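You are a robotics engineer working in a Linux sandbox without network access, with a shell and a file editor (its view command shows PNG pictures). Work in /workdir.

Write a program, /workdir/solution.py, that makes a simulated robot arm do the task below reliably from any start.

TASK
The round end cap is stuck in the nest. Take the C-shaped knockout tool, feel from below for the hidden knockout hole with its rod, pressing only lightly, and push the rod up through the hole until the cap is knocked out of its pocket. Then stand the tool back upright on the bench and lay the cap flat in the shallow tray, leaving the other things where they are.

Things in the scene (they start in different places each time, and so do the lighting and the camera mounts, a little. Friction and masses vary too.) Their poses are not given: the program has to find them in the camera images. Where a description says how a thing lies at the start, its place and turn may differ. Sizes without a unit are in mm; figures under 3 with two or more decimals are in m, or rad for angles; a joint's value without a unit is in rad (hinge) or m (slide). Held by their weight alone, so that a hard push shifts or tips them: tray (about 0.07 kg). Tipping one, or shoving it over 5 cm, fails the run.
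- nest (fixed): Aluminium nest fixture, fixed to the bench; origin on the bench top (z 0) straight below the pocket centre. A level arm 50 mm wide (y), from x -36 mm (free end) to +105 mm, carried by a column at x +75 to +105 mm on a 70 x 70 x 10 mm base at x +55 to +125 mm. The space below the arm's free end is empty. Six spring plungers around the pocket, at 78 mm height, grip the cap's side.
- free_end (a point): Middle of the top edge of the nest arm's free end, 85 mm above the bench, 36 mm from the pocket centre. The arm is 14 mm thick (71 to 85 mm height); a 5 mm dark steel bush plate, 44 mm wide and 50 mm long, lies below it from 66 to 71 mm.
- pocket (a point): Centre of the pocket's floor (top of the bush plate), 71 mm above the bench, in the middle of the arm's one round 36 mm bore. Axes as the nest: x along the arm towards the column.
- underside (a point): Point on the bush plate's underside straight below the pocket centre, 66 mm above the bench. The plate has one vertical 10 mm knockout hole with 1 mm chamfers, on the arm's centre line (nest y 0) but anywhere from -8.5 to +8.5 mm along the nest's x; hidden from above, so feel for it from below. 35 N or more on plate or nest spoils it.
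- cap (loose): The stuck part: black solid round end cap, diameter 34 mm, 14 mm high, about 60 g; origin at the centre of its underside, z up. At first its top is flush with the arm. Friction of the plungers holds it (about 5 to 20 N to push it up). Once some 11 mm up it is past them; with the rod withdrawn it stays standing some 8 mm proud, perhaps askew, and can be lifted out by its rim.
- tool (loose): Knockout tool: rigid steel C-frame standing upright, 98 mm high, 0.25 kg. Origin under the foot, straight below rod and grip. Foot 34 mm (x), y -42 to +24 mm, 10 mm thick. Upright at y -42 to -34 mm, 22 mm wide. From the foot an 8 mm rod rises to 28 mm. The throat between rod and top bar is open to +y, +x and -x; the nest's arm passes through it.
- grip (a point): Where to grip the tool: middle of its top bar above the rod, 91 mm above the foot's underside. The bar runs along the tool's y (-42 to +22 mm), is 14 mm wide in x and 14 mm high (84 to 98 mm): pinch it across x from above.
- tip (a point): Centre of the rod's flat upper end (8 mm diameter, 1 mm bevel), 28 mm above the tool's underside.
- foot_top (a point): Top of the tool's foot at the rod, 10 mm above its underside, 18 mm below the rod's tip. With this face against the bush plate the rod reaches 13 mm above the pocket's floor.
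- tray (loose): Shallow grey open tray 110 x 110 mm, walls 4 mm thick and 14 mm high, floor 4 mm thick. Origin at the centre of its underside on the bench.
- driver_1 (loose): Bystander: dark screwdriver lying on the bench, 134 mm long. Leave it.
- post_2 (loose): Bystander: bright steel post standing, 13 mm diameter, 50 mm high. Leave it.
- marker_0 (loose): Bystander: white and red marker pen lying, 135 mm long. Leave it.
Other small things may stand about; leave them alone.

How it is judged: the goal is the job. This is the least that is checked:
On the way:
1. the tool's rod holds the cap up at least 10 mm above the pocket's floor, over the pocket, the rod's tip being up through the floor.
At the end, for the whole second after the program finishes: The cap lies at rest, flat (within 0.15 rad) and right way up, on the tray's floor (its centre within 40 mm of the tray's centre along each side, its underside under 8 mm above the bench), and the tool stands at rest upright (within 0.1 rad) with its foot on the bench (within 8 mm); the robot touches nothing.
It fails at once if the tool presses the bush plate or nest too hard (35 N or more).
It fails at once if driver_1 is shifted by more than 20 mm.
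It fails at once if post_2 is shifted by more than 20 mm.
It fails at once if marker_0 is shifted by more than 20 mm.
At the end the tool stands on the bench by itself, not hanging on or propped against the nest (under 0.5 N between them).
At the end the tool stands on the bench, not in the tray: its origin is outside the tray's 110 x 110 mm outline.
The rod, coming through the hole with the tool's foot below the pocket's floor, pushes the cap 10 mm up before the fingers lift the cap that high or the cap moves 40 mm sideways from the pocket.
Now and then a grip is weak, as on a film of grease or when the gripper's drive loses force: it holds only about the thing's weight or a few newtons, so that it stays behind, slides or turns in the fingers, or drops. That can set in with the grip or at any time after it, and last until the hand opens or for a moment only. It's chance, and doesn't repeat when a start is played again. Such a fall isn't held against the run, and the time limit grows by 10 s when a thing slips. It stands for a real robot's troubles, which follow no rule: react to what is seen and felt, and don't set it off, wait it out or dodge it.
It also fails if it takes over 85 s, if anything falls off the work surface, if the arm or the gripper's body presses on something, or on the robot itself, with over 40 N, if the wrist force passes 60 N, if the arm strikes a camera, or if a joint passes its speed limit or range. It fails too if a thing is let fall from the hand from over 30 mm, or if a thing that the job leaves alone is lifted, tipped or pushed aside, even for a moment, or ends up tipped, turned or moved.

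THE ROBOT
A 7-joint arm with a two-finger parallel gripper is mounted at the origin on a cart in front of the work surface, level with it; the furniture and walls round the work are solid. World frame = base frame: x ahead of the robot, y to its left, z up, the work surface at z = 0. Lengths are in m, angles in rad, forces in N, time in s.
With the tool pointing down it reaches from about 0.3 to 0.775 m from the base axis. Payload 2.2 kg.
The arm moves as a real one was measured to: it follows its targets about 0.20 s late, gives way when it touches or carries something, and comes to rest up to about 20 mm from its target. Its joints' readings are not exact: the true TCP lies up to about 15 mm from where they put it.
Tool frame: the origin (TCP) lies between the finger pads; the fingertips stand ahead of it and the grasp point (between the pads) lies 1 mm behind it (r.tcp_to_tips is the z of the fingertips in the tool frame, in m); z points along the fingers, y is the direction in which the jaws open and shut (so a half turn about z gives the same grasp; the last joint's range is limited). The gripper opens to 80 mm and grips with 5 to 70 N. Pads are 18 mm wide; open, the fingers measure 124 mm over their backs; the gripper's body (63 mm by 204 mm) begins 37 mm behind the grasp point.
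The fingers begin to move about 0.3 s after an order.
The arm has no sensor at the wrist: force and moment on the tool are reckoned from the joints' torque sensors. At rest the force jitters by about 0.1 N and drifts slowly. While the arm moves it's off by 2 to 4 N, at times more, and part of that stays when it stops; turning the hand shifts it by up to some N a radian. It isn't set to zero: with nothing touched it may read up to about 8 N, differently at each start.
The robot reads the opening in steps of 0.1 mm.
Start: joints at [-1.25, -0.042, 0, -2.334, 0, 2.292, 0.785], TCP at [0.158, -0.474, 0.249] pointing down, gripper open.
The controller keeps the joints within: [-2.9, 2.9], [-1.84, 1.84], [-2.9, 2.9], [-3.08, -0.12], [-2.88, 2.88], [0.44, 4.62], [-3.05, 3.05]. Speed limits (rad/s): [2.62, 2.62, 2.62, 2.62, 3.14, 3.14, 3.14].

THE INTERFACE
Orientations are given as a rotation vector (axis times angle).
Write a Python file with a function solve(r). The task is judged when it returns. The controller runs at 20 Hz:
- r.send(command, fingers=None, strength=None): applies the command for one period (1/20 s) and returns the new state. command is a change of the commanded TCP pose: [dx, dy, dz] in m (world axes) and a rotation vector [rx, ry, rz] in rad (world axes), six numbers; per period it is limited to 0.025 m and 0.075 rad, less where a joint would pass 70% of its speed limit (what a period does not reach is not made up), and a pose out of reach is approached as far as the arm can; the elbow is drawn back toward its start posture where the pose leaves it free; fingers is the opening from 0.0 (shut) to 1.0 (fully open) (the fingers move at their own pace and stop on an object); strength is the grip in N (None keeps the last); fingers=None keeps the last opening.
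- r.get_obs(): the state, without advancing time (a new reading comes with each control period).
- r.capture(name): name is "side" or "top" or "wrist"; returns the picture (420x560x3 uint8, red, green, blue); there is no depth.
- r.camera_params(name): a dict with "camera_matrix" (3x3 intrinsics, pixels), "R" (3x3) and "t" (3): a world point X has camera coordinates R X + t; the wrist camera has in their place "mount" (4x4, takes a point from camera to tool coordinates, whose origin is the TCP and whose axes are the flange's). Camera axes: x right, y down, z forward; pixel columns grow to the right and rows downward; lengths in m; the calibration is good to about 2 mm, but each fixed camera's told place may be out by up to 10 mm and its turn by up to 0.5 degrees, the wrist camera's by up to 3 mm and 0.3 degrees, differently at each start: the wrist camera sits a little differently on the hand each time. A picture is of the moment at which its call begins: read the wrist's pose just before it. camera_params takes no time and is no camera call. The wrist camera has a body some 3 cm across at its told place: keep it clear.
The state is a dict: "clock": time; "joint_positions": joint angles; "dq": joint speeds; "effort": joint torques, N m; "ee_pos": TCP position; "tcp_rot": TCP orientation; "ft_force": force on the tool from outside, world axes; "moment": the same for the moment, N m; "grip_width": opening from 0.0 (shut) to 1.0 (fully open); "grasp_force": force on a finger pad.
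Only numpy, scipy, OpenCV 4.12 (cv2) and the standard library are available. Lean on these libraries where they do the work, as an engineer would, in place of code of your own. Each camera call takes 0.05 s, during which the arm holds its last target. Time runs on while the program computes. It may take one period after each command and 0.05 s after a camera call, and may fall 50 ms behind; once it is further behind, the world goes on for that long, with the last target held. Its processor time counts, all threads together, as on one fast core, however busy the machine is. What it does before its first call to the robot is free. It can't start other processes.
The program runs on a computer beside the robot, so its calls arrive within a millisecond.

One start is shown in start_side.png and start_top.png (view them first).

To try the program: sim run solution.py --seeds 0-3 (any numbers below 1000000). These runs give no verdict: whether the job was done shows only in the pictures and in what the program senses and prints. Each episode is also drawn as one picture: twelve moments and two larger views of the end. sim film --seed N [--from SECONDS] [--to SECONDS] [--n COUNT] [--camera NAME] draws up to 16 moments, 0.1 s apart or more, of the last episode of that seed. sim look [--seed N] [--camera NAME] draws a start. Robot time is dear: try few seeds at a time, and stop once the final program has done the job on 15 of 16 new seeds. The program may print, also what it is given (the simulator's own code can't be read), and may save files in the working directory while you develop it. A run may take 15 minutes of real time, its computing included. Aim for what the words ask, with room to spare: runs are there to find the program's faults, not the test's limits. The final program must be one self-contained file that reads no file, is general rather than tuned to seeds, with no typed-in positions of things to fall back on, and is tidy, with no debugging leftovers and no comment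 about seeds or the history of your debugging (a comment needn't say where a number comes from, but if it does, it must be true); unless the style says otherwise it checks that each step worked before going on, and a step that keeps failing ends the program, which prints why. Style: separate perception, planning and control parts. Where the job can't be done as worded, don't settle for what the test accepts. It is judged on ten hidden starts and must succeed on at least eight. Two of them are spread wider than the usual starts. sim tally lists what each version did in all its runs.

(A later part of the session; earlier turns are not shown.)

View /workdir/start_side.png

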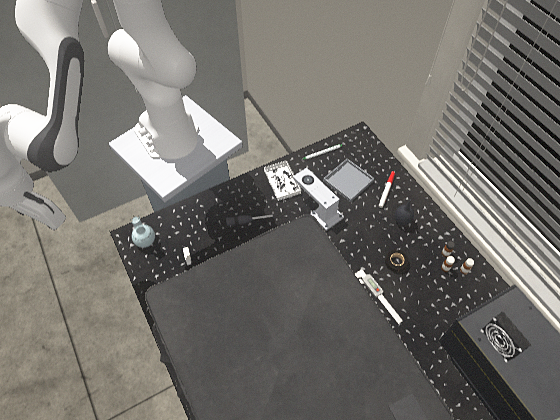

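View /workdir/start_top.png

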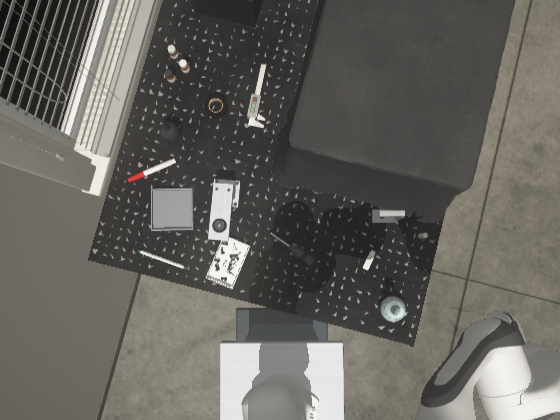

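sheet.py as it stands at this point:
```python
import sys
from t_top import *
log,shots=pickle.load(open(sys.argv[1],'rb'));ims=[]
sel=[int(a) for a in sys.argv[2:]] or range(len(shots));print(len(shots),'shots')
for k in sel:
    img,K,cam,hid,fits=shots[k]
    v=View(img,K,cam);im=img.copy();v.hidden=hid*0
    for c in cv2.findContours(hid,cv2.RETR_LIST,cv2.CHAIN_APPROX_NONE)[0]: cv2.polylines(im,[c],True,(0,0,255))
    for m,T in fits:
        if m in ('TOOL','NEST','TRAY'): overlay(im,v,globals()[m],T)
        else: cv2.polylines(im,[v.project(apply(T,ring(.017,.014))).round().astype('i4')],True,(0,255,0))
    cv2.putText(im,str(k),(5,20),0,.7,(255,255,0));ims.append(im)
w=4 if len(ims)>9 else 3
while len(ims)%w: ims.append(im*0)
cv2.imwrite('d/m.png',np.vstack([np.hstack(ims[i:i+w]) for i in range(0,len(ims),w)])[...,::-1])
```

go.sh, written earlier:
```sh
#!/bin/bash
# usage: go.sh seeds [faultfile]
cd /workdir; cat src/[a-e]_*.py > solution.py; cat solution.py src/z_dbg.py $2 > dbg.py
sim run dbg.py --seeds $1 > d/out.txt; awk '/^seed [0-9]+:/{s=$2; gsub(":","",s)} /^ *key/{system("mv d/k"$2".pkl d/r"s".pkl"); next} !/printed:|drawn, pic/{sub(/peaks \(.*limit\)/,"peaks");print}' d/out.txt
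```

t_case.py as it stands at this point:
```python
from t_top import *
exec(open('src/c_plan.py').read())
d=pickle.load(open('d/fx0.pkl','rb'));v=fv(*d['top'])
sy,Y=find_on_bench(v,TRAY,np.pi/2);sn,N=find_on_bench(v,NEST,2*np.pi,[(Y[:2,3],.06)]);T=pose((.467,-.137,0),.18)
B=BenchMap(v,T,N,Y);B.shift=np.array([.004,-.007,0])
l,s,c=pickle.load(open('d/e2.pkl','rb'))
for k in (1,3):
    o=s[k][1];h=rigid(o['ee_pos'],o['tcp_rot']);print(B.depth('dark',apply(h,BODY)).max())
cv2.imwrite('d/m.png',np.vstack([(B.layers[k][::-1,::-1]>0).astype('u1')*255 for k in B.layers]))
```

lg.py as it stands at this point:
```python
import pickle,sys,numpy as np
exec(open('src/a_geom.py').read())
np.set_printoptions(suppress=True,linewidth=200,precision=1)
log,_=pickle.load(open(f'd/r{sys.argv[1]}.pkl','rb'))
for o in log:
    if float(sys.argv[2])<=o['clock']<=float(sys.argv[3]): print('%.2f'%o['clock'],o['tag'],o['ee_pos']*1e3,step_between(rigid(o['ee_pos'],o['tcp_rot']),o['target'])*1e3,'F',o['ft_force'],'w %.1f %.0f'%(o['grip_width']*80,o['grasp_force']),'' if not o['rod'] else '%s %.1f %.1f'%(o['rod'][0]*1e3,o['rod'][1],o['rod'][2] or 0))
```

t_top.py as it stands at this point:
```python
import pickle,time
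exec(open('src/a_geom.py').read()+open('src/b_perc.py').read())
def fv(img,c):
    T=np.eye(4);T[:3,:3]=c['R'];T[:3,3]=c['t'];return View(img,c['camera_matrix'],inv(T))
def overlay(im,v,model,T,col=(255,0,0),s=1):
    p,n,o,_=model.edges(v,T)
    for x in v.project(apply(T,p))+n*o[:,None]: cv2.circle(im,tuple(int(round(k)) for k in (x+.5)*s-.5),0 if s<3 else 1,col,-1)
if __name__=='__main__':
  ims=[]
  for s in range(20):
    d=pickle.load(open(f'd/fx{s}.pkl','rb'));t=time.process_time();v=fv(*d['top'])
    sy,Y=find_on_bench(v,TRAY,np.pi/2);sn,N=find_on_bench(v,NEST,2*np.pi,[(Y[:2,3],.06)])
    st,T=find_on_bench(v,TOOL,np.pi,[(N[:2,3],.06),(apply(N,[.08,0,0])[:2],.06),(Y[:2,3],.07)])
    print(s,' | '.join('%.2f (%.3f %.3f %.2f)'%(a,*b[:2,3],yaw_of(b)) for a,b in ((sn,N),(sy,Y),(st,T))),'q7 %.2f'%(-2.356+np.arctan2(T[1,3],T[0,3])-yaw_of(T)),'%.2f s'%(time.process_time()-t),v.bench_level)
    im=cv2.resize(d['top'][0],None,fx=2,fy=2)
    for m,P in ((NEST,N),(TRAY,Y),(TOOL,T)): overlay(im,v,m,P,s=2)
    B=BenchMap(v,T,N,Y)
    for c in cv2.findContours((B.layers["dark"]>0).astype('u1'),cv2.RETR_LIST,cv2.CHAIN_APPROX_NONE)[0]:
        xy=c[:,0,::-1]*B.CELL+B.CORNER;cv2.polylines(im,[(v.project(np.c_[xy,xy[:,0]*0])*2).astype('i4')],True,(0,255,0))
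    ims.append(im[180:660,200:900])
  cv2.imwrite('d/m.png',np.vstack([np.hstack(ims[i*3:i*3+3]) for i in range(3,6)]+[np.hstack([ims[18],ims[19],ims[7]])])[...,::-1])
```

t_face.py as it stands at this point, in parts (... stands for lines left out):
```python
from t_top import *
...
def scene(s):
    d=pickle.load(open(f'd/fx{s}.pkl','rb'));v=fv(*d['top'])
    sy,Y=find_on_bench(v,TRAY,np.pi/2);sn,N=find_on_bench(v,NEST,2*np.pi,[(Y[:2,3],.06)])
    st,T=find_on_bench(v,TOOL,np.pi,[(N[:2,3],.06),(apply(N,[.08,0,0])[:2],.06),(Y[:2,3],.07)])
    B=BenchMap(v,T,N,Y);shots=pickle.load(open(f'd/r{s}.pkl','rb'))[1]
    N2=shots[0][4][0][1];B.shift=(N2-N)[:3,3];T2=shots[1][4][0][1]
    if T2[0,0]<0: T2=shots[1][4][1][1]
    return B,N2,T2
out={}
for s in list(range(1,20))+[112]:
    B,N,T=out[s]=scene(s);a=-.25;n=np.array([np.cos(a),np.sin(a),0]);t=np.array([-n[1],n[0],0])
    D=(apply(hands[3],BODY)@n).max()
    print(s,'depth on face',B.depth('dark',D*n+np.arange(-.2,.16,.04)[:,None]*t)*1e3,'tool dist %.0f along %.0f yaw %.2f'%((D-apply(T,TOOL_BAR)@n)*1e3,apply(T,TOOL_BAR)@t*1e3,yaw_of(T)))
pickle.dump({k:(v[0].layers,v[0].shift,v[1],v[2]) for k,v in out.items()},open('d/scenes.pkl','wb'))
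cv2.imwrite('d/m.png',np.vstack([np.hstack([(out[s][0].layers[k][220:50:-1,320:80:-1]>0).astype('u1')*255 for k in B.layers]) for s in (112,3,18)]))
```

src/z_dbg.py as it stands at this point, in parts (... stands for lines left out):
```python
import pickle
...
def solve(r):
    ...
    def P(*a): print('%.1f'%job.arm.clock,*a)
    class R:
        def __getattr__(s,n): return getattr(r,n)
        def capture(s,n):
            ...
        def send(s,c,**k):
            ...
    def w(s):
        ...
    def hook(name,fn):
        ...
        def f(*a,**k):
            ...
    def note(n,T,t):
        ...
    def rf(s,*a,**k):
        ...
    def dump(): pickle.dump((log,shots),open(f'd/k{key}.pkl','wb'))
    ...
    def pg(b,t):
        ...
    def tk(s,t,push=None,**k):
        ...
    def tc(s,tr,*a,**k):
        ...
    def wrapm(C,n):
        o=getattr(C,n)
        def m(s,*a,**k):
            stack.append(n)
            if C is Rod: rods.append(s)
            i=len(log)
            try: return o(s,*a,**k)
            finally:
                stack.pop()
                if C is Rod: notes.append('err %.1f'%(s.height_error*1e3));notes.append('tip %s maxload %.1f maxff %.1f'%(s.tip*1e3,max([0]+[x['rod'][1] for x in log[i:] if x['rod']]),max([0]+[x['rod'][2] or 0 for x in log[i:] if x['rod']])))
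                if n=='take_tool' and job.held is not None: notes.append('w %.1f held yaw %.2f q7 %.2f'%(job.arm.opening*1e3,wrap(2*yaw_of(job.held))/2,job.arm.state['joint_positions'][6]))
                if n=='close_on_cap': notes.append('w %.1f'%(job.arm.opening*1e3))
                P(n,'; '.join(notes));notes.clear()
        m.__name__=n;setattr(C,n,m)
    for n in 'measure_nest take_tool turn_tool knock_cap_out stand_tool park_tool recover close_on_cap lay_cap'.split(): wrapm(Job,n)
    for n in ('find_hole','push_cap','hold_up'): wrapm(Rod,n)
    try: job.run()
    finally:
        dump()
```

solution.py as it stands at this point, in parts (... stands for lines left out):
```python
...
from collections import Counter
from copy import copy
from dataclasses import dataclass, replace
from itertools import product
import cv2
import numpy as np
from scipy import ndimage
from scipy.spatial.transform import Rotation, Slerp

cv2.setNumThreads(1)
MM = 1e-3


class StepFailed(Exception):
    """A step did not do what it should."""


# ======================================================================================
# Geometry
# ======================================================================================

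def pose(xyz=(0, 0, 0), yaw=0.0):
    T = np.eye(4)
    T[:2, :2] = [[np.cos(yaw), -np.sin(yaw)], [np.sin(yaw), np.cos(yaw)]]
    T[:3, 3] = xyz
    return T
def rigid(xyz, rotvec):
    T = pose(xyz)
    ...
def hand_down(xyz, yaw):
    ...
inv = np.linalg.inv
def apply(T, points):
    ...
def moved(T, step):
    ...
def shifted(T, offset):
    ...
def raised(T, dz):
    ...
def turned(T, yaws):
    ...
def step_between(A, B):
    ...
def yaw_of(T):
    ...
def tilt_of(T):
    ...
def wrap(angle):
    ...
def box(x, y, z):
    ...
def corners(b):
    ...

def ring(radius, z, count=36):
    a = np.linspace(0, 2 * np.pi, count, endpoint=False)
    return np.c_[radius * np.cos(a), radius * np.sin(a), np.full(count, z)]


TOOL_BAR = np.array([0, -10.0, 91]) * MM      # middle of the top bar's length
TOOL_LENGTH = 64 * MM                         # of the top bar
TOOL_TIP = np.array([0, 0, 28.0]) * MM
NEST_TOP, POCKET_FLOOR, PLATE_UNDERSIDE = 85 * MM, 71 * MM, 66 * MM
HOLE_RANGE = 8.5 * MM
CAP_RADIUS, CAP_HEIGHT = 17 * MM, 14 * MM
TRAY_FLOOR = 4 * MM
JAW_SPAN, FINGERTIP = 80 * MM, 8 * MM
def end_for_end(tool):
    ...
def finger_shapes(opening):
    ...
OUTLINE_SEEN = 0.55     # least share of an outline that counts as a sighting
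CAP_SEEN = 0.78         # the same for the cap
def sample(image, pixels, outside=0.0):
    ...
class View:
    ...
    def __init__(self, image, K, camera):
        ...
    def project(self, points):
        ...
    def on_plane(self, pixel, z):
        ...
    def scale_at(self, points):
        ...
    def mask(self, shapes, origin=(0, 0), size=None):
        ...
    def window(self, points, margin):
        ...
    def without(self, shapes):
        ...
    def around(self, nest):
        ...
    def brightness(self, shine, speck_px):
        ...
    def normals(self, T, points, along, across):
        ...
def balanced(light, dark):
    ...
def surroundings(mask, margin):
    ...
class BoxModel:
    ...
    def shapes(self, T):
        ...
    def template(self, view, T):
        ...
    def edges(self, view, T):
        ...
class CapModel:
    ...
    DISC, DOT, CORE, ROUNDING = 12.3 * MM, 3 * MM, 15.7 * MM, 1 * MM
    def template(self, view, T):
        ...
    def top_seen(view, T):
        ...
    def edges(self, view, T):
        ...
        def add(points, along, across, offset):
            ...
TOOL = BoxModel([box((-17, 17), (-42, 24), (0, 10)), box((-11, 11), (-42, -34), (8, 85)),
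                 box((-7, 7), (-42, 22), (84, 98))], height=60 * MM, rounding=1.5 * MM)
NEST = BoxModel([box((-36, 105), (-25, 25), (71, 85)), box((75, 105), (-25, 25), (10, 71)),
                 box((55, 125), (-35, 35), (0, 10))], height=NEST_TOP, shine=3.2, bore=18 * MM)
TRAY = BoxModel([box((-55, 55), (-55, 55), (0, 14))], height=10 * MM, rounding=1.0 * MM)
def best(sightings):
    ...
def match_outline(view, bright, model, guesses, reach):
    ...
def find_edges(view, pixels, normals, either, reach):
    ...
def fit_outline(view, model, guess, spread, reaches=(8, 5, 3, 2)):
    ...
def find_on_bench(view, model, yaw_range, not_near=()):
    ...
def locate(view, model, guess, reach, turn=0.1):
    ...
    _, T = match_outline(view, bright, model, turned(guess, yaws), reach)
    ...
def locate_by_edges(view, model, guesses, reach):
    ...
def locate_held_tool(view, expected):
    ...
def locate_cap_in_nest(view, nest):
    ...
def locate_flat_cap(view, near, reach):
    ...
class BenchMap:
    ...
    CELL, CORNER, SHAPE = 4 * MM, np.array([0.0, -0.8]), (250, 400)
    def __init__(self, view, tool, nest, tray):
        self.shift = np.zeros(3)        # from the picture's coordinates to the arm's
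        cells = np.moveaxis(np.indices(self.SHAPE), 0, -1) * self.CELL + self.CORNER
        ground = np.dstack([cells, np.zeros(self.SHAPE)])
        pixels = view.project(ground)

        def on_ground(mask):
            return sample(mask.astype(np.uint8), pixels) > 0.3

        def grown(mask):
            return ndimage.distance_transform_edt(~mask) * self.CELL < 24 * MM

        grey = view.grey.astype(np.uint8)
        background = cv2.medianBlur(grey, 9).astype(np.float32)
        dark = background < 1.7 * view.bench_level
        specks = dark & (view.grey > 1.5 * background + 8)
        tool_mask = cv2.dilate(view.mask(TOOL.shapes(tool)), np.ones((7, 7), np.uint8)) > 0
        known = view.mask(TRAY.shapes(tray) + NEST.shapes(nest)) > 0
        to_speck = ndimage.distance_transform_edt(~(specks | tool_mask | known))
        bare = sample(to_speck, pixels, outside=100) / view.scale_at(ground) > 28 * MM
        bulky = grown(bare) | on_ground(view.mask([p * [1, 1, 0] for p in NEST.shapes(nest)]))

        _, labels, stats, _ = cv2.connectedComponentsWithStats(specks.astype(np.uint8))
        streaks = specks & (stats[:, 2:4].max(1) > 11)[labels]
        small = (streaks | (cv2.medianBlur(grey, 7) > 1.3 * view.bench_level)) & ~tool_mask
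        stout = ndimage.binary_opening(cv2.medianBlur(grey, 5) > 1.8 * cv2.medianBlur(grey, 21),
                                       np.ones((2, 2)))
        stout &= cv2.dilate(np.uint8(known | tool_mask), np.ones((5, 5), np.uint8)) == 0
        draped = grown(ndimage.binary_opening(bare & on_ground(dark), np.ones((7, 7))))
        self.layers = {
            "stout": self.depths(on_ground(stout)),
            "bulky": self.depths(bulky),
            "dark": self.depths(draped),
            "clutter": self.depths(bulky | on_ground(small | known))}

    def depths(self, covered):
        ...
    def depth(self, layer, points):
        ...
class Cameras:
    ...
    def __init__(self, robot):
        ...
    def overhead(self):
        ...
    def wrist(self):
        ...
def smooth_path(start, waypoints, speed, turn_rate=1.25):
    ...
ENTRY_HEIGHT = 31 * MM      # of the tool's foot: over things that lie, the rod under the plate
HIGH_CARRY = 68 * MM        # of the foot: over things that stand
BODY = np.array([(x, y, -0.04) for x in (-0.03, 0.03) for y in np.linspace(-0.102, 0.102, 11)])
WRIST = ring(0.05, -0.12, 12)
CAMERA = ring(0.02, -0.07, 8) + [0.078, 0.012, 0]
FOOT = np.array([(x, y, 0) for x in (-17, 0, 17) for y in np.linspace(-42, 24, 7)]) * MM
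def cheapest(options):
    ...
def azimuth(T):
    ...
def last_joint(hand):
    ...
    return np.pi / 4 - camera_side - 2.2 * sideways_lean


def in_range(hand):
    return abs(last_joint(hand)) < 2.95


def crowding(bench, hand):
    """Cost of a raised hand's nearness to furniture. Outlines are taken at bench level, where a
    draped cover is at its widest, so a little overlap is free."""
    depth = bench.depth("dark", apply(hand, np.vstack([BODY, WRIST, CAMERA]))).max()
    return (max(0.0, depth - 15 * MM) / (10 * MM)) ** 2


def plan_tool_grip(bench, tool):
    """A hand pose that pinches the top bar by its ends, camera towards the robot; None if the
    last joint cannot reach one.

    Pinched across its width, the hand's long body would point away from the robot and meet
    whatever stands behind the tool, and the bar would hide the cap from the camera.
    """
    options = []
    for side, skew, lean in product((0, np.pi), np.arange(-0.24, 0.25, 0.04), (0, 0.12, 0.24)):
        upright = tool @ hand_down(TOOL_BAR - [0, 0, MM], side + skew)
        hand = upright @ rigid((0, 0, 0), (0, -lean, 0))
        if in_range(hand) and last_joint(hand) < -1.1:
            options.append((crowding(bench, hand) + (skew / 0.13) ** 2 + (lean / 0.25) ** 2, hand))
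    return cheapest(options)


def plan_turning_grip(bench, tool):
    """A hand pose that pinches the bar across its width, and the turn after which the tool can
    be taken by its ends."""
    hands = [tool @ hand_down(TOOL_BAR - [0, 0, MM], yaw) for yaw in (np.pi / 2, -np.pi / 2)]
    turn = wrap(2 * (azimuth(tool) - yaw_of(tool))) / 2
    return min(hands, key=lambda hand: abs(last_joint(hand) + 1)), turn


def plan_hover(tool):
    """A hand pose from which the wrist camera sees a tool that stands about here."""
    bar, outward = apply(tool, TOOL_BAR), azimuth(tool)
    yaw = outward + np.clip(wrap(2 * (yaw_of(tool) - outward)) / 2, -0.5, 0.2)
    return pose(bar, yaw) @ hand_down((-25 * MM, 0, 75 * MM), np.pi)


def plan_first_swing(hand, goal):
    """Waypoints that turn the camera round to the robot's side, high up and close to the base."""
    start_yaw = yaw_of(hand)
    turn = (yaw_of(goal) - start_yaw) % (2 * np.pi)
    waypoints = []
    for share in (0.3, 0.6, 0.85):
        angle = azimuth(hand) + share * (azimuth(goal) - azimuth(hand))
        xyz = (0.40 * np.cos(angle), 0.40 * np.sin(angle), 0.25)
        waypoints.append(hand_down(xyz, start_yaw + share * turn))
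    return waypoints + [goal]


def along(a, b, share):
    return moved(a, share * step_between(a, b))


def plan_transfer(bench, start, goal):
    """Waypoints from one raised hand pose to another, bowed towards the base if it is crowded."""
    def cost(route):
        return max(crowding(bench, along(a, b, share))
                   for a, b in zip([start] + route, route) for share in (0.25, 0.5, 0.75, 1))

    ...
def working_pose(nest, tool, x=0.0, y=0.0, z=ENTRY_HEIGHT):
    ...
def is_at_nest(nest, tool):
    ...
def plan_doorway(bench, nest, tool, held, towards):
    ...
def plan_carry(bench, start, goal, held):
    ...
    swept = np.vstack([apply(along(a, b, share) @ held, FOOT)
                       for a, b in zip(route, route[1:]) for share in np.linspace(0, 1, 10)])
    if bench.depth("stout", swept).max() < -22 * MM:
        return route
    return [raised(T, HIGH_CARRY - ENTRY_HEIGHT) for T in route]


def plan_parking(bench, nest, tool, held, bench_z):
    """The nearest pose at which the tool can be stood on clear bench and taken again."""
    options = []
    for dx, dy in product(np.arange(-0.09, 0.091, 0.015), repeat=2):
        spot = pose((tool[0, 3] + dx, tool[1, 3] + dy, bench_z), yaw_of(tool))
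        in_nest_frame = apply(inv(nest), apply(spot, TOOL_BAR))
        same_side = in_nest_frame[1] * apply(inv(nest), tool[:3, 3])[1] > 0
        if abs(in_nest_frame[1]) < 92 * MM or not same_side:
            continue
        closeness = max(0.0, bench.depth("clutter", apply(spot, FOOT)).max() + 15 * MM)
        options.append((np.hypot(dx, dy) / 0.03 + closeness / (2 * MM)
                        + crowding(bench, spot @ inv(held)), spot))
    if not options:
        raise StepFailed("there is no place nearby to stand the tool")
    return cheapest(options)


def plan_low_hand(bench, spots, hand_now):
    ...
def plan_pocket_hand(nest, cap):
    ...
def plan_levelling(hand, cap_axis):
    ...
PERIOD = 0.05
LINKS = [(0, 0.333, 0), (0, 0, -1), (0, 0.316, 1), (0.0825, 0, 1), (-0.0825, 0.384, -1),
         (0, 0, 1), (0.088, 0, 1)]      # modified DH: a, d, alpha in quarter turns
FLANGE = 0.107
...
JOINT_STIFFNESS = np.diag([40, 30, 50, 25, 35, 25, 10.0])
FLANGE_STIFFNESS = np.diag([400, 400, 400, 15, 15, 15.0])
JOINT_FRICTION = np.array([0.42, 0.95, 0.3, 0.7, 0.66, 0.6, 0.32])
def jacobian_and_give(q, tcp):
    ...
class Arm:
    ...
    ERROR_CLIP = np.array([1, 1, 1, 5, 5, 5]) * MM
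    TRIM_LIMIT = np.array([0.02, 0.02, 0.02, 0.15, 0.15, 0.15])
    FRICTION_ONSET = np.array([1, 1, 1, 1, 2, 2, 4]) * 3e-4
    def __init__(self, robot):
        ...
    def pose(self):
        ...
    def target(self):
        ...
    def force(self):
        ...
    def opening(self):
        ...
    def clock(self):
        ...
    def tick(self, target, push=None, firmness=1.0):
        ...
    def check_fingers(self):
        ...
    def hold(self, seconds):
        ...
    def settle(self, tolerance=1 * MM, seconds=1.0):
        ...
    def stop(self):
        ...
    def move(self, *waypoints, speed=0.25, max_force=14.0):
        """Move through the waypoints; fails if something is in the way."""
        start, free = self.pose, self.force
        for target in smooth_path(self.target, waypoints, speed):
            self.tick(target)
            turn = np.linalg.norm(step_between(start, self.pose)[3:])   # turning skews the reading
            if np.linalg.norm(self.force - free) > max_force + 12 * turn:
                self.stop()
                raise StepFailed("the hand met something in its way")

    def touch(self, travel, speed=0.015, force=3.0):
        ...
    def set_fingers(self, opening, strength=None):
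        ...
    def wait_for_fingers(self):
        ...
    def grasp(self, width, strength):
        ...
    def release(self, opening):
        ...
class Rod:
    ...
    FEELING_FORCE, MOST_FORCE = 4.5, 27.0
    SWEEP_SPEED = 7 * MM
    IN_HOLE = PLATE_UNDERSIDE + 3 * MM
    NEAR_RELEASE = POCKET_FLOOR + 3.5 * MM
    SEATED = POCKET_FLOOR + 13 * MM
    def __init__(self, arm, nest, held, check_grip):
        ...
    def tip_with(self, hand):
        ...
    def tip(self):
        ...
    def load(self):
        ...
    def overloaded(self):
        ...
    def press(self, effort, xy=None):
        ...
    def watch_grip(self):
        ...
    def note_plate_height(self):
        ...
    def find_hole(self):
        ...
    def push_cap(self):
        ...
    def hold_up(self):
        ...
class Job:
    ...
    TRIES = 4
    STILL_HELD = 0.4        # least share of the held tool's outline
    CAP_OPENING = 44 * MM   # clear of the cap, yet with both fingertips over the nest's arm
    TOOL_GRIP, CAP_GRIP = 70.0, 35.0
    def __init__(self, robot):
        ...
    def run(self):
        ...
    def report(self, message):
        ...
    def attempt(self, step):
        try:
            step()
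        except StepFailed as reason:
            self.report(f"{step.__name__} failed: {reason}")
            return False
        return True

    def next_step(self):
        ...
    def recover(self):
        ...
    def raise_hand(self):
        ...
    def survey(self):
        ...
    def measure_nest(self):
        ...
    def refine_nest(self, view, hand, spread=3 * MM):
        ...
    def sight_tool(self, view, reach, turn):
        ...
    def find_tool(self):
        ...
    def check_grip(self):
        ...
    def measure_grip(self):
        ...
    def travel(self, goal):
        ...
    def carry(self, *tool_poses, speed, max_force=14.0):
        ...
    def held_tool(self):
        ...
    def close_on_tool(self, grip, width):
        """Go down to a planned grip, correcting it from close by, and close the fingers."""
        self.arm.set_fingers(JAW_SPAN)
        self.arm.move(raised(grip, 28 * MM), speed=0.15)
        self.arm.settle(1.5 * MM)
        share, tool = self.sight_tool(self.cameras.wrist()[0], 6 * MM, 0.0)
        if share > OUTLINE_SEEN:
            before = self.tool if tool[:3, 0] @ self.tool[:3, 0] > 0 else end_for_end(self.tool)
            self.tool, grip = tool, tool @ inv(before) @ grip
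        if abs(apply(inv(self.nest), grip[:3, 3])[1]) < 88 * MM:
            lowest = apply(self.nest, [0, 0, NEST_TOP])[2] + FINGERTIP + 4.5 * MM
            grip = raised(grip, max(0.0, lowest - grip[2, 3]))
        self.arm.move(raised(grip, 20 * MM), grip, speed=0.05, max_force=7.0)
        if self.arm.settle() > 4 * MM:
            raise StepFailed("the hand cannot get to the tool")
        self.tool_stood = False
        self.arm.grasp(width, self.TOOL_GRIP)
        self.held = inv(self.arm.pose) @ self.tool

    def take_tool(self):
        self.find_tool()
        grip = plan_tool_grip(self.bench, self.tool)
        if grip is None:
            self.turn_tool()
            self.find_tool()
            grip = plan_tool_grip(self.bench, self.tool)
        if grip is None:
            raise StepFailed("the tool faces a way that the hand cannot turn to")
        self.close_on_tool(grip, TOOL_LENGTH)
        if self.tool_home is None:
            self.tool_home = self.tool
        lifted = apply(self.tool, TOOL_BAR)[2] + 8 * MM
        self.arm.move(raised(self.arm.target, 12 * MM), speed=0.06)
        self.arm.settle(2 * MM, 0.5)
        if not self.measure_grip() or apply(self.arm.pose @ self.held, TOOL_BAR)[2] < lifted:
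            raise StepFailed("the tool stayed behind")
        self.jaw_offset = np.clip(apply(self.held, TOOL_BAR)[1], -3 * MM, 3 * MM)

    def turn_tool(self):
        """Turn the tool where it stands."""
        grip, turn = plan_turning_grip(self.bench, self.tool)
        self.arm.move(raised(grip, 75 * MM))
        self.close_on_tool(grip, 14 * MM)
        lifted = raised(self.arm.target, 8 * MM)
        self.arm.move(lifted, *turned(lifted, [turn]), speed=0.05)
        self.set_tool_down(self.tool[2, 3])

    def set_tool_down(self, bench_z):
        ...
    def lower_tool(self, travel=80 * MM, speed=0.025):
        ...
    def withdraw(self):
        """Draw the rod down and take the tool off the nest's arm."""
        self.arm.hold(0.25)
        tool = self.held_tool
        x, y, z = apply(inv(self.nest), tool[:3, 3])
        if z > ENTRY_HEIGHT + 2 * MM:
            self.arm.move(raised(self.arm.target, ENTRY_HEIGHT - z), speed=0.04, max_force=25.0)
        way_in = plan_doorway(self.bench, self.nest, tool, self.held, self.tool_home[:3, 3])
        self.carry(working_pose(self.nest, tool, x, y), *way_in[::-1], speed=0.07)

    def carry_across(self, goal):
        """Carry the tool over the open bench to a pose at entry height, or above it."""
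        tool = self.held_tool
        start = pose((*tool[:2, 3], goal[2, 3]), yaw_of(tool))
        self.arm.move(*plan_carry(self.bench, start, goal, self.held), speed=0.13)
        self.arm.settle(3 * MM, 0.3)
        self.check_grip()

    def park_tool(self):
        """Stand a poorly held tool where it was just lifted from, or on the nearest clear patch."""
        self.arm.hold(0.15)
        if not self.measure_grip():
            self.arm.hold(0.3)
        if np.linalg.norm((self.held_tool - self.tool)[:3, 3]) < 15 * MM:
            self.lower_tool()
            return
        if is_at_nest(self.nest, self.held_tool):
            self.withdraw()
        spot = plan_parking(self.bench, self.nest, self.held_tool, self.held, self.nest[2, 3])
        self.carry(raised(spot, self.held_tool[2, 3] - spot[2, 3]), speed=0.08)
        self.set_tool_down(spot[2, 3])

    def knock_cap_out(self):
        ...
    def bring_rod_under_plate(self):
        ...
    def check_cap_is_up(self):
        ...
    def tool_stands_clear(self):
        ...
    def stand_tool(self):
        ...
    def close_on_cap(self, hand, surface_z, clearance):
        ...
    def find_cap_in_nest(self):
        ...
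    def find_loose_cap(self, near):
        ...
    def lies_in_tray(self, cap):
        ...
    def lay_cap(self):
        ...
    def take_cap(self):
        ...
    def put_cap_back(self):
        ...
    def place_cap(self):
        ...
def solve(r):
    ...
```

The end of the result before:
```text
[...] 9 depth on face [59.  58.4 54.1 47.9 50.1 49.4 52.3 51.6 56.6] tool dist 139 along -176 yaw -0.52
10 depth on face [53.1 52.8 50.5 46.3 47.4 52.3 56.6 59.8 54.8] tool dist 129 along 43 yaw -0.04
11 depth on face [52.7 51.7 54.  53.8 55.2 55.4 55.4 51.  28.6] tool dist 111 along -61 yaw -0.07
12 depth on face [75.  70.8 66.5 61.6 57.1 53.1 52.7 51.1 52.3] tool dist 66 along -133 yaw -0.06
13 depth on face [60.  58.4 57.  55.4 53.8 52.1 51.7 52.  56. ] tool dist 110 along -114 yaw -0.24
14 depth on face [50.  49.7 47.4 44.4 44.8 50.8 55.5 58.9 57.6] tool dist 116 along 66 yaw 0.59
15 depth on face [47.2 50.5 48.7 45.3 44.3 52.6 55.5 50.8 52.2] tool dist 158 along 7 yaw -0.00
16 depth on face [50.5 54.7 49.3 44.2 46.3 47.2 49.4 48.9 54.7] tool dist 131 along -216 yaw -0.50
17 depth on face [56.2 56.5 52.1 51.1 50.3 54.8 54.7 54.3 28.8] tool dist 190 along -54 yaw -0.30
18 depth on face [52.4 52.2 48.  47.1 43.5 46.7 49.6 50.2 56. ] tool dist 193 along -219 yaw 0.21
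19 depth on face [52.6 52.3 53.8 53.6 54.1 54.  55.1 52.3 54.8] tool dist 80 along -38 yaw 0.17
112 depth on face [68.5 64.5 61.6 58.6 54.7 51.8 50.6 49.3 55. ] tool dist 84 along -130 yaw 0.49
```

```bash
cd /workdir; python3 - <<'E'
def sub(f,pairs):
    s=open(f).read()
    for a,b in pairs:
        assert s.count(a)==1,(f,a,s.count(a))
        s=s.replace(a,b)
    open(f,'w').write(s)
s=open('src/c_plan.py').read()
i,j=s.index('def crowding('),s.index('def plan_hover(')
s=s[:i]+'''def crowding(bench, hand):
    """Cost of a raised hand's nearness to furniture. Outlines are taken at bench level, where a
    draped cover is at its widest, so a little overlap is free."""
    depth = bench.depth("dark", apply(hand, np.vstack([BODY, WRIST, CAMERA]))).max()
    return (max(0.0, depth + bench.caution - 22 * MM) / (10 * MM)) ** 2


def grips_at(tool, point, sides, skews):
    """Hand poses round a point of the bar that the last joint can reach: (skew, lean, pose)."""
    for side, skew, lean in product(sides, skews, (0, 0.12, 0.24)):
        upright = tool @ hand_down(point - [0, 0, MM], side + skew)
        hand = upright @ rigid((0, 0, 0), (0, -lean, 0))
        if in_range(hand):
            yield skew, lean, hand


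def plan_tool_grip(bench, tool):
    """A hand pose that pinches the top bar by its ends, camera towards the robot; None if the
    last joint cannot reach one or there is no room for it.

    Pinched across its width, the hand's long body would point away from the robot and meet
    whatever stands behind the tool, and the bar would hide the cap from the camera.
    """
    options = []
    for skew, lean, hand in grips_at(tool, TOOL_BAR, (0, np.pi), np.arange(-0.24, 0.25, 0.04)):
        if last_joint(hand) < -1.1 and (cost := crowding(bench, hand)) < TOO_CROWDED:
            options.append((cost + (skew / 0.13) ** 2 + (lean / 0.25) ** 2, hand))
    return cheapest(options)


def plan_turning_grip(bench, tool):
    """A hand pose that pinches the bar across its width. Where room is short the hand comes
    askew, and the closing jaws twist the tool square to it."""
    options = []
    for slide in (0, -8 * MM, 8 * MM, 16 * MM):
        point, sides = TOOL_BAR + [0, slide, 0], (np.pi / 2, -np.pi / 2)
        for skew, lean, hand in grips_at(tool, point, sides, np.arange(-0.45, 0.46, 0.075)):
            awkwardness = (skew / 0.25) ** 2 + (lean / 0.25) ** 2 + (slide / (15 * MM)) ** 2
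            options.append((crowding(bench, hand) + awkwardness + abs(last_joint(hand) + 1), hand))
    return cheapest(options)


def squared_to_jaws(tool, hand):
    """The tool's pose once the jaws have closed across its bar."""
    twist = wrap(2 * (yaw_of(hand) - yaw_of(tool)) + np.pi) / 2
    return pose(hand[:3, 3], twist) @ pose(-hand[:3, 3]) @ tool


def handy_yaws(tool):
    """Yaws, near the present one, at which the tool can be taken by its ends."""
    return [yaw_of(tool) + wrap(2 * (azimuth(tool) + offset - yaw_of(tool))) / 2
            for offset in (0.0, 0.2, 0.4)]


'''+s[j:]
open('src/c_plan.py','w').write(s)
sub('src/c_plan.py',[
("BODY = np","TOO_CROWDED = 4.0           # the most crowding at which the hand still fits\nBODY = np"),
("def plan_parking(bench, nest, tool, held, bench_z):","def plan_parking(bench, nest, tool, held, yaws):"),
("""    for dx, dy in product(np.arange(-0.09, 0.091, 0.015), repeat=2):
        spot = pose((tool[0, 3] + dx, tool[1, 3] + dy, bench_z), yaw_of(tool))
""","""    offsets = np.arange(-0.09, 0.091, 0.015)
    for dx, dy, yaw in product(offsets, offsets, yaws):
        spot = pose((tool[0, 3] + dx, tool[1, 3] + dy, nest[2, 3]), yaw)
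"""),
("np.hypot(dx, dy) / 0.03 + closeness","np.hypot(dx, dy) / 0.03 + abs(wrap(yaw - yaw_of(tool))) + closeness"),
("""closeness / (2 * MM)
                        + crowding""","""closeness / (2 * MM) + crowding"""),
("yaw_of(tool))) + closeness","yaw_of(tool)))\n                        + closeness"),
])
sub('src/a_geom.py',[('''    """A step did not do what it should."""
''','''    """A step did not do what it should."""


class Blocked(StepFailed):
    """The hand could not go where it was sent."""
''')])
sub('src/b_perc.py',[("""to the arm's
""","""to the arm's
        self.caution = 0.0              # extra room to leave, once the hand has met something
""")])
sub('src/d_ctrl.py',[('StepFailed("the hand met','Blocked("the hand met')])
sub('src/e_job.py',[
("""failed: {reason}")
""","""failed: {reason}")
            if isinstance(reason, Blocked):
                self.bench.caution += 6 * MM
"""),
("""        self.arm.settle(1.5 * MM)
        share, tool = self.sight_tool(self.cameras.wrist()[0], 6""","""        if self.arm.settle(1.5 * MM) > 5 * MM:
            raise Blocked("the hand cannot get over the tool")
        share, tool = self.sight_tool(self.cameras.wrist()[0], 6"""),
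('StepFailed("the hand cannot get to','Blocked("the hand cannot get to'),
("""            raise StepFailed("the tool faces a way that the hand cannot turn to")
""","""            raise StepFailed("the tool stands so that the hand cannot take it")
"""),
("""        lifted = apply(self.tool, TOOL_BAR)[2] + 8 * MM
""","""        self.lift_tool()
        self.jaw_offset = np.clip(apply(self.held, TOOL_BAR)[1], -3 * MM, 3 * MM)

    def lift_tool(self):
        lifted = apply(self.tool, TOOL_BAR)[2] + 8 * MM
"""),
("""stayed behind")
        self.jaw_offset = np.clip(apply(self.held, TOOL_BAR)[1], -3 * MM, 3 * MM)
""","""stayed behind")
"""),
('''        """Turn the tool where it stands."""
        grip, turn = plan_turning_grip(self.bench, self.tool)
        self.arm.move(raised(grip, 75 * MM))
        self.close_on_tool(grip, 14 * MM)
        lifted = raised(self.arm.target, 8 * MM)
        self.arm.move(lifted, *turned(lifted, [turn]), speed=0.05)
        self.set_tool_down(self.tool[2, 3])
''','''        """Stand the tool close by, where there is room to take it by its ends."""
        self.close_on_tool(plan_turning_grip(self.bench, self.tool), TOOL_WIDTH)
        self.tool = squared_to_jaws(self.tool, self.arm.pose)
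        self.held = inv(self.arm.pose) @ self.tool
        self.lift_tool()
        spot = plan_parking(self.bench, self.nest, self.held_tool, self.held, handy_yaws(self.tool))
        self.carry_across(raised(spot, ENTRY_HEIGHT))
        self.set_tool_down(spot[2, 3])
'''),
("""        spot = plan_parking(self.bench, self.nest, self.held_tool, self.held, self.nest[2, 3])
        self.carry(raised(spot, self.held_tool[2, 3] - spot[2, 3]), speed=0.08)
""","""        tool = self.held_tool
        spot = plan_parking(self.bench, self.nest, tool, self.held, [yaw_of(tool)])
        self.carry(raised(spot, tool[2, 3] - spot[2, 3]), speed=0.08)
"""),
])
sub('src/a_geom.py',[("TOOL_LENGTH = 64 * MM                         # of the top bar","TOOL_LENGTH, TOOL_WIDTH = 64 * MM, 14 * MM    # of the top bar")])
E
cat src/[a-e]_*.py > solution.py
cat > t_plan.py <<'E'
import pickle,time
from solution import *
S=pickle.load(open('d/scenes.pkl','rb'))
a=-.25;n=np.array([np.cos(a),np.sin(a),0]);D=.6127
def gap(h): return (D-(apply(h,np.vstack([BODY,WRIST,CAMERA]))@n).max())*1e3
def desc(h,T,side): return 'skew %.2f lean %.2f slide %.0f gap %.0f cr %.1f q7 %.2f'%(wrap(2*(yaw_of(h)-yaw_of(T)-side))/2,np.arccos(min(1,-h[:3,2]@T[:3,2])),apply(inv(T),h[:3,3])[1]*1e3+10,gap(h),crowding(B,h),last_joint(h))
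for s,(L,sh,N,T0) in S.items():
  B=BenchMap.__new__(BenchMap);B.layers=L;B.shift=sh;B.caution=0
  for yaw in [yaw_of(T0)]+([-.9,-.6,.3,.6,.9] if s in (1,7,12,112) else []):
    T=pose(T0[:3,3],yaw);h=plan_tool_grip(B,T);print(s,'yaw %.2f'%yaw,'hover gap %.0f'%gap(plan_hover(T)),end=' ')
    if h is not None: print(desc(h,T,0));continue
    t=time.process_time();h=plan_turning_grip(B,T);T2=squared_to_jaws(T,h);held=inv(h)@T2
    sp=plan_parking(B,N,T2,held,handy_yaws(T2));r=plan_carry(B,raised(T2,.031),raised(sp,.031),held)
    g=min(gap(along(a,b,k)) for a,b in zip(r,r[1:]) for k in np.linspace(0,1,6));e=plan_tool_grip(B,sp)
    print('TURN',desc(h,T,np.pi/2),'-> move',np.round((sp-T2)[:2,3]*1e3),'yaw %.2f'%yaw_of(sp),'route gap %.0f q7 %.2f'%(g,last_joint(r[-1])),'then',e is not None and desc(e,sp,0),'%.2fs'%(time.process_time()-t))
E
python3 t_plan.py
```

```text
1 yaw 0.16 hover gap 58 skew -0.08 lean 0.12 slide -0 gap 25 cr 0.3 q7 -2.84
1 yaw -0.90 hover gap 36 skew 0.16 lean 0.24 slide 0 gap 27 cr 0.8 q7 -1.70
1 yaw -0.60 hover gap 50 skew 0.04 lean 0.12 slide 0 gap 35 cr 0.0 q7 -2.03
1 yaw 0.30 hover gap 56 skew -0.16 lean 0.12 slide 0 gap 19 cr 1.5 q7 -2.91
1 yaw 0.60 hover gap 54 TURN skew 0.30 lean 0.24 slide 8 gap 25 cr 1.2 q7 -1.78 -> move [-45.  15.] yaw 0.11 route gap 25 q7 -0.70 then skew 0.00 lean 0.00 slide 0 gap 66 cr 0.0 q7 -2.77 0.06s
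1 yaw 0.90 hover gap 52 TURN skew 0.15 lean 0.12 slide 8 gap 33 cr 0.2 q7 -2.06 -> move [-45.  30.] yaw 0.11 route gap 32 q7 -0.91 then skew 0.00 lean 0.00 slide -0 gap 69 cr 0.0 q7 -2.74 0.05s
2 yaw -0.08 hover gap 81 skew 0.00 lean 0.00 slide 0 gap 57 cr 0.0 q7 -2.59
3 yaw -0.10 hover gap 60 skew 0.00 lean 0.00 slide -0 gap 36 cr 0.0 q7 -2.60
4 yaw -0.25 hover gap 112 skew 0.00 lean 0.00 slide 0 gap 87 cr 0.0 q7 -2.34
5 yaw 0.05 hover gap 111 skew 0.00 lean 0.00 slide -0 gap 78 cr 0.0 q7 -2.66
6 yaw -0.47 hover gap 173 skew 0.00 lean 0.00 slide -0 gap 158 cr 0.0 q7 -2.67
7 yaw -0.18 hover gap 49 skew -0.04 lean 0.12 slide -0 gap 39 cr 0.0 q7 -2.65
7 yaw -0.90 hover gap 15 skew 0.20 lean 0.24 slide 0 gap 19 cr 1.6 q7 -1.97
7 yaw -0.60 hover gap 38 skew 0.08 lean 0.12 slide 0 gap 27 cr 0.2 q7 -2.27
7 yaw 0.30 hover gap 44 TURN skew 0.45 lean 0.24 slide 16 gap 6 cr 6.1 q7 -1.76 -> move [-60.  15.] yaw -0.03 route gap 6 q7 -0.72 then skew 0.00 lean 0.00 slide 0 gap 80 cr 0.0 q7 -2.80 0.05s
7 yaw 0.60 hover gap 42 TURN skew 0.38 lean 0.24 slide 16 gap 26 cr 0.2 q7 -2.10 -> move [-60.  15.] yaw -0.03 route gap 26 q7 -0.72 then skew 0.00 lean 0.00 slide 0 gap 81 cr 0.0 q7 -2.80 0.05s
7 yaw 0.90 hover gap 40 TURN skew 0.23 lean 0.12 slide 8 gap 28 cr 0.0 q7 -2.34 -> move [-60.  30.] yaw -0.03 route gap 28 q7 -0.94 then skew 0.00 lean 0.00 slide 0 gap 87 cr 0.0 q7 -2.77 0.05s
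8 yaw -0.40 hover gap 93 skew 0.00 lean 0.00 slide 0 gap 69 cr 0.0 q7 -2.42
9 yaw -0.52 hover gap 106 skew 0.00 lean 0.00 slide -0 gap 82 cr 0.0 q7 -2.44
10 yaw -0.04 hover gap 100 skew 0.00 lean 0.00 slide 0 gap 76 cr 0.0 q7 -2.48
11 yaw -0.07 hover gap 85 skew 0.00 lean 0.00 slide -0 gap 61 cr 0.0 q7 -2.66
12 yaw -0.06 hover gap 40 skew -0.20 lean 0.24 slide -0 gap 45 cr 1.0 q7 -2.71
12 yaw -0.90 hover gap 7 TURN skew -0.38 lean 0.00 slide -8 gap -15 cr 33.3 q7 -0.02 -> move [-60.  75.] yaw -0.48 route gap -15 q7 -0.74 then skew 0.00 lean 0.00 slide 0 gap 89 cr 0.0 q7 -2.30 0.05s
12 yaw -0.60 hover gap 31 skew 0.12 lean 0.24 slide 0 gap 28 cr 0.5 q7 -2.38
12 yaw 0.30 hover gap 37 TURN skew 0.45 lean 0.24 slide 16 gap -2 cr 14.0 q7 -1.82 -> move [-75.  30.] yaw -0.07 route gap -2 q7 -0.71 then skew 0.00 lean 0.00 slide 0 gap 94 cr 0.0 q7 -2.79 0.06s
12 yaw 0.60 hover gap 34 TURN skew 0.45 lean 0.24 slide 16 gap 25 cr 0.9 q7 -2.28 -> move [-75.  30.] yaw -0.07 route gap 25 q7 -0.71 then skew 0.00 lean 0.00 slide 0 gap 95 cr 0.0 q7 -2.79 0.06s
12 yaw 0.90 hover gap 33 TURN skew 0.30 lean 0.24 slide 8 gap 33 cr 0.0 q7 -2.52 -> move [-75.  15.] yaw -0.08 route gap 33 q7 -0.76 then skew 0.00 lean 0.00 slide 0 gap 92 cr 0.0 q7 -2.82 0.05s
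13 yaw -0.24 hover gap 84 skew 0.00 lean 0.00 slide 0 gap 59 cr 0.0 q7 -2.59
14 yaw 0.59 hover gap 75 skew -0.12 lean 0.00 slide -0 gap 25 cr 0.2 q7 -2.94
15 yaw -0.00 hover gap 127 skew 0.00 lean 0.00 slide -0 gap 102 cr 0.0 q7 -2.59
16 yaw -0.50 hover gap 100 skew 0.00 lean 0.00 slide -0 gap 76 cr 0.0 q7 -2.53
17 yaw -0.30 hover gap 164 skew 0.00 lean 0.00 slide -0 gap 139 cr 0.0 q7 -2.44
18 yaw 0.21 hover gap 160 TURN skew 0.00 lean 0.00 slide -0 gap 87 cr 0.0 q7 -1.72 -> move [0. 0.] yaw -0.32 route gap 87 q7 -1.20 then skew 0.00 lean 0.00 slide 0 gap 147 cr 0.0 q7 -2.78 0.06s
19 yaw 0.17 hover gap 54 skew -0.12 lean 0.12 slide -0 gap 24 cr 0.5 q7 -2.83
112 yaw 0.49 hover gap 58 TURN skew 0.38 lean 0.24 slide 8 gap 25 cr 0.6 q7 -2.01 -> move [-45.  30.] yaw -0.08 route gap 25 q7 -0.69 then skew 0.00 lean 0.00 slide -0 gap 90 cr 0.0 q7 -2.76 0.05s
112 yaw -0.90 hover gap 30 skew 0.12 lean 0.24 slide -0 gap 27 cr 0.6 q7 -1.93
112 yaw -0.60 hover gap 53 skew 0.04 lean 0.00 slide 0 gap 33 cr 0.0 q7 -2.30
112 yaw 0.30 hover gap 59 TURN skew 0.45 lean 0.24 slide 16 gap 21 cr 1.4 q7 -1.83 -> move [-45.  30.] yaw -0.08 route gap 21 q7 -0.68 then skew 0.00 lean 0.00 slide 0 gap 88 cr 0.0 q7 -2.76 0.06s
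112 yaw 0.60 hover gap 57 TURN skew 0.30 lean 0.24 slide 8 gap 28 cr 0.2 q7 -2.07 -> move [-45.  30.] yaw -0.08 route gap 28 q7 -0.69 then skew 0.00 lean 0.00 slide -0 gap 90 cr 0.0 q7 -2.76 0.05s
112 yaw 0.90 hover gap 55 TURN skew 0.08 lean 0.12 slide 8 gap 29 cr 0.1 q7 -2.21 -> move [-45.  30.] yaw -0.08 route gap 29 q7 -0.93 then skew 0.00 lean 0.00 slide -0 gap 90 cr 0.0 q7 -2.76 0.05s
```

```bash
cd /workdir; python3 - <<'E'
def sub(f,pairs):
    s=open(f).read()
    for a,b in pairs:
        assert s.count(a)==1,(f,a,s.count(a))
        s=s.replace(a,b)
    open(f,'w').write(s)
sub('src/c_plan.py',[("(0, 0.12, 0.24)","(0, 0.12, 0.24, 0.36)")])
sub('src/z_dbg.py',[("'measure_nest take_tool","'lift_tool close_on_tool measure_nest take_tool"),("if n=='close_on_cap':","if n in('close_on_cap','close_on_tool'):")])
E
./go.sh 112; python3 t_plan.py | grep -E "lean 0.36"; cp $(ls -t pics/film_*_112.png | head -1) d/ep.png; python3 sheet.py d/r112.pkl 1 2 3 4 5 6
```

View /workdir/d/m.png

```text
seed 112: ran (60.75 s, 0.45 s of it while the program computed)
  peaks: {'wrist_N': 10.15, 'joint_speed': 0.55}
    5.2 measure_nest #0 NE 0.97 d16.7
    11.9 close_on_tool #1 TO 0.92 d8.9; #1 TO 0.59 d9.3; #2 TO 0.94 d4.3; #2 TO 0.54 d6.5; w 13.6
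    12.8 lift_tool #3 H0.87!
    18.6 turn_tool carry z 74; #4 H0.98; touch True -7.4
    23.0 close_on_tool #5 TO 0.95 d3.9; #5 TO 0.78 d2.4; tool [ 430.  -232.8    5.4] yaw -0.09 skew 0.00 lean 0.00 crowd 0.0 q7 -2.75; #6 TO 0.97 d1.3; #6 TO 0.73 d3.3; w 63.1
    23.9 lift_tool #7 H0.98
    23.9 take_tool w 63.1 held yaw -0.00 q7 -2.77
    32.7 find_hole carry z 74; #8 H0.81; #9 H0.72; #9 N[-0.3  0.6 -1.3]; #10 H0.71; #11 H0.75; #11 N[0.  0.3 0.6]; touch False 8.4; err 0.0; tip [-6.9  0.4 69.5] maxload 0.9 maxff 4.8
    35.6 push_cap #12 H0.69; #13 H0.70; #14 H0.78; #15 H0.73; #16 H0.73; err 0.0; tip [-5.6  1.2 84.2] maxload 12.3 maxff 12.3
    36.1 hold_up err 0.0; tip [-4.6  0.7 84. ] maxload 7.9 maxff 4.8
    36.1 s: the rod holds the cap 12.6 mm up
    36.1 knock_cap_out #17 H0.73; #17 cap 0.93 [-2.4  1.  12.6] tilt [ 42.9 -10.5]
    45.8 s: the tool stands on the bench
    45.8 stand_tool #18 H0.72; carry z 73; #19 H0.98; touch True -5.2; #20 TO 0.97 d1.3; #20 TO 0.69 d1.4
    52.9 close_on_cap #21 N[ 0.1 -0.5  0. ]; #21 cap 0.98 [-4.3  1.6 10.9] tilt [ 35.3 -11.4]; touch True -7.5; w 32.9
    59.4 s: the cap lies in the tray, 3 mm from its centre
    59.4 lay_cap #22 TR 0.85 d3.3; touch True -11.5; #23 flat 1.00 [ 0.6 -3.1  4.4]
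    59.4 s: done
1 run
7 yaw -0.90 hover gap 15 skew 0.16 lean 0.36 slide 0 gap 20 cr 1.2 q7 -1.84
7 yaw 0.30 hover gap 44 TURN skew 0.45 lean 0.36 slide 16 gap 11 cr 4.0 q7 -1.66 -> move [-60.  15.] yaw -0.03 route gap 11 q7 -0.49 then skew 0.00 lean 0.00 slide 0 gap 80 cr 0.0 q7 -2.80 0.06s
12 yaw -0.90 hover gap 7 skew 0.24 lean 0.36 slide -0 gap 19 cr 2.9 q7 -2.06
12 yaw 0.30 hover gap 37 TURN skew 0.45 lean 0.36 slide 16 gap 3 cr 10.4 q7 -1.74 -> move [-75.  30.] yaw -0.07 route gap 3 q7 -0.48 then skew 0.00 lean 0.00 slide 0 gap 94 cr 0.0 q7 -2.79 0.06s
24 shots
```

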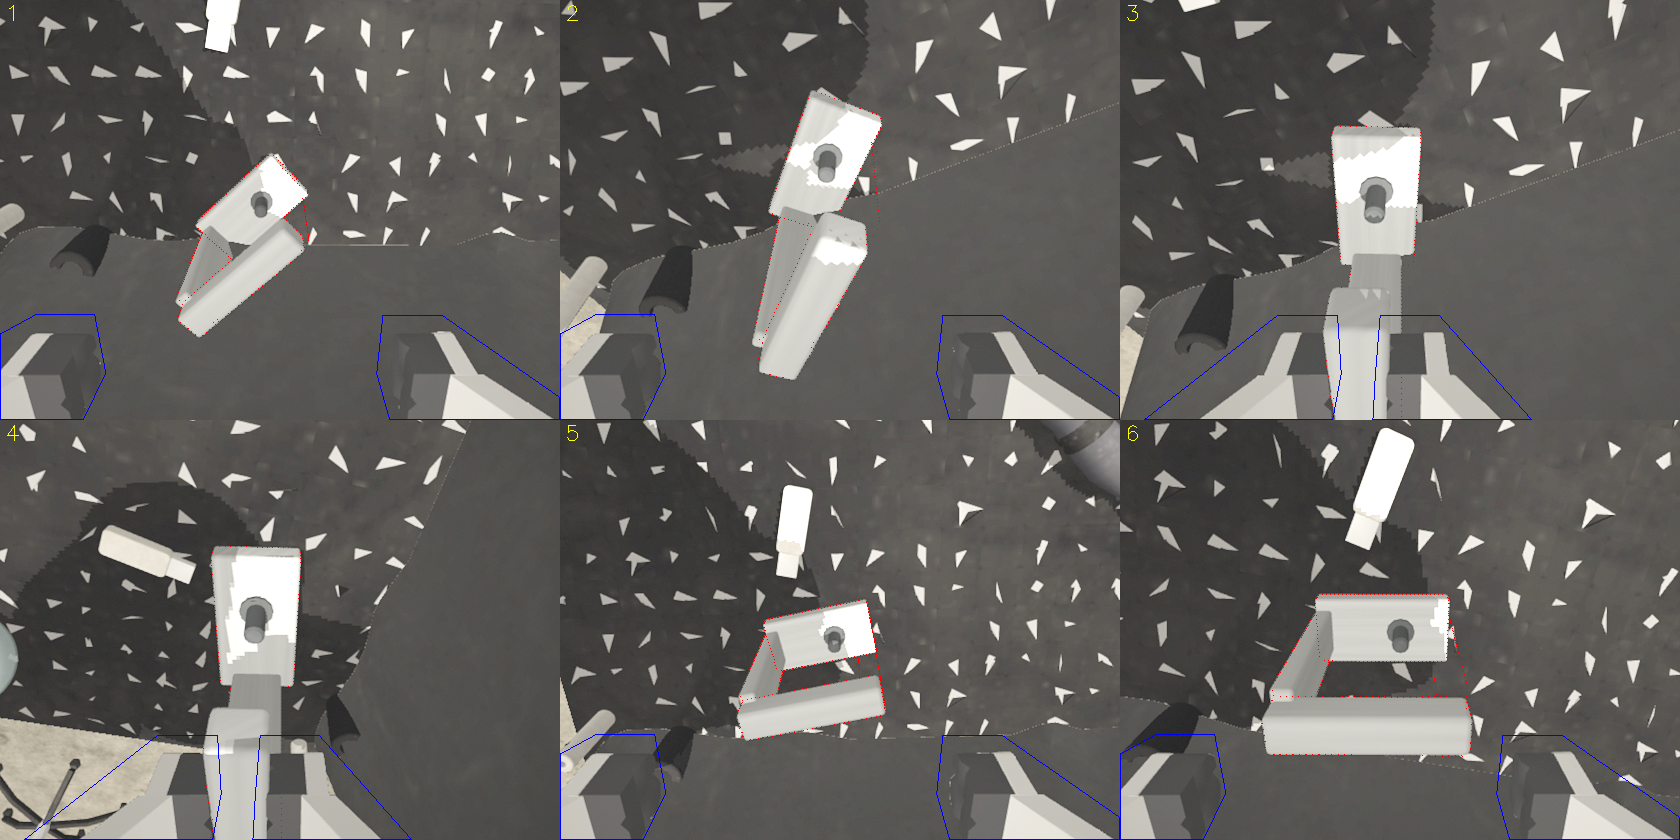

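```bash
cd /workdir; sed -i 's/            if isinstance(reason, Blocked):/            if isinstance(reason, Blocked) and self.bench:/' src/e_job.py; cat src/[a-e]_*.py > solution.py; awk 'length>100{print FILENAME":"FNR": "length}' solution.py; grep -n -A22 "^def plan_parking" solution.py; sim run solution.py --seeds 120-125 | grep -v "printed:\|drawn" | sed 's/peaks (.*limit)/peaks/' ; sim tally | tail -2
```

```text
781:def plan_parking(bench, nest, tool, held, yaws):
782-    """The nearest pose at which the tool can be stood on clear bench and taken again."""
783-    options = []
784-    offsets = np.arange(-0.09, 0.091, 0.015)
785-    for dx, dy, yaw in product(offsets, offsets, yaws):
786-        spot = pose((tool[0, 3] + dx, tool[1, 3] + dy, nest[2, 3]), yaw)
787-        in_nest_frame = apply(inv(nest), apply(spot, TOOL_BAR))
788-        same_side = in_nest_frame[1] * apply(inv(nest), tool[:3, 3])[1] > 0
789-        if abs(in_nest_frame[1]) < 92 * MM or not same_side:
790-            continue
791-        closeness = max(0.0, bench.depth("clutter", apply(spot, FOOT)).max() + 15 * MM)
792-        options.append((np.hypot(dx, dy) / 0.03 + abs(wrap(yaw - yaw_of(tool)))
793-                        + closeness / (2 * MM) + crowding(bench, spot @ inv(held)), spot))
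794-    if not options:
795-        raise StepFailed("there is no place nearby to stand the tool")
796-    return cheapest(options)
797-
798-
799-def plan_low_hand(bench, spots, hand_now):
800-    """A downward hand pose at one of the spots (the first is best) that keeps the hand's body
801-    and the camera clear of bulky things."""
802-    options = []
803-    for spot, yaw in product(spots, np.arange(0, 2 * np.pi, 0.1)):
seed 120: ran (66.78 s, 1.98 s of it while the program computed)
  peaks: {'wrist_N': 8.89, 'joint_speed': 0.37}
    24.3 s: the rod is all the way up, but the cap is not clearly seen
    34.1 s: the tool stands on the bench
    43.5 s: lay_cap failed: the cap is not seen right way up
    50.4 s: lay_cap failed: the cap is not seen right way up
    57.4 s: lay_cap failed: the cap is not seen right way up
    64.6 s: lay_cap failed: the cap is not seen right way up
    65.5 s: giving up, lay_cap failed 4 times
seed 121: ran (43.73 s, 0.38 s of it while the program computed)
  peaks: {'wrist_N': 9.45, 'joint_speed': 0.41}
    21.3 s: the rod holds the cap 12.7 mm up
    29.5 s: the tool stands on the bench
    42.4 s: the cap lies in the tray, 9 mm from its centre
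    42.4 s: done
seed 122: ran (41.29 s, 0.39 s of it while the program computed)
  peaks: {'wrist_N': 9.08, 'joint_speed': 0.37}
    20.7 s: the rod holds the cap 11.7 mm up
    23.0 s: stand_tool failed: the tool has shifted in the fingers
    39.9 s: the cap lies in the tray, 2 mm from its centre
    39.9 s: done
seed 123: ran (48.08 s, 0.38 s of it while the program computed)
  peaks: {'wrist_N': 10.29, 'joint_speed': 0.34}
    23.3 s: the rod holds the cap 12.9 mm up
    32.7 s: the tool stands on the bench
    46.7 s: the cap lies in the tray, 3 mm from its centre
    46.7 s: done
seed 124: ran (64.33 s, 0.43 s of it while the program computed)
  peaks: {'wrist_N': 8.8, 'joint_speed': 0.48}
    22.0 s: knock_cap_out failed: the grip has gone weak
    41.3 s: the rod holds the cap 12.7 mm up
    49.8 s: the tool stands on the bench
    63.0 s: the cap lies in the tray, 3 mm from its centre
    63.0 s: done
seed 125: ran (40.48 s, 0.38 s of it while the program computed)
  peaks: {'wrist_N': 10.81, 'joint_speed': 0.33}
    19.3 s: the rod holds the cap 12.1 mm up
    26.8 s: the tool stands on the bench
    39.1 s: the cap lies in the tray, 13 mm from its centre
    39.1 s: done
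6 run
version 29, dbg.py: 1 runs, on seeds 112; peak wrist force 10 N, highest fall 1 mm, largest shift of a thing to be left alone 0 mm
version 30, solution.py as it stands: 6 runs, on seeds 120-125; peak wrist force 11 N, highest fall 1 mm, largest shift of a thing to be left alone 0 mm
```

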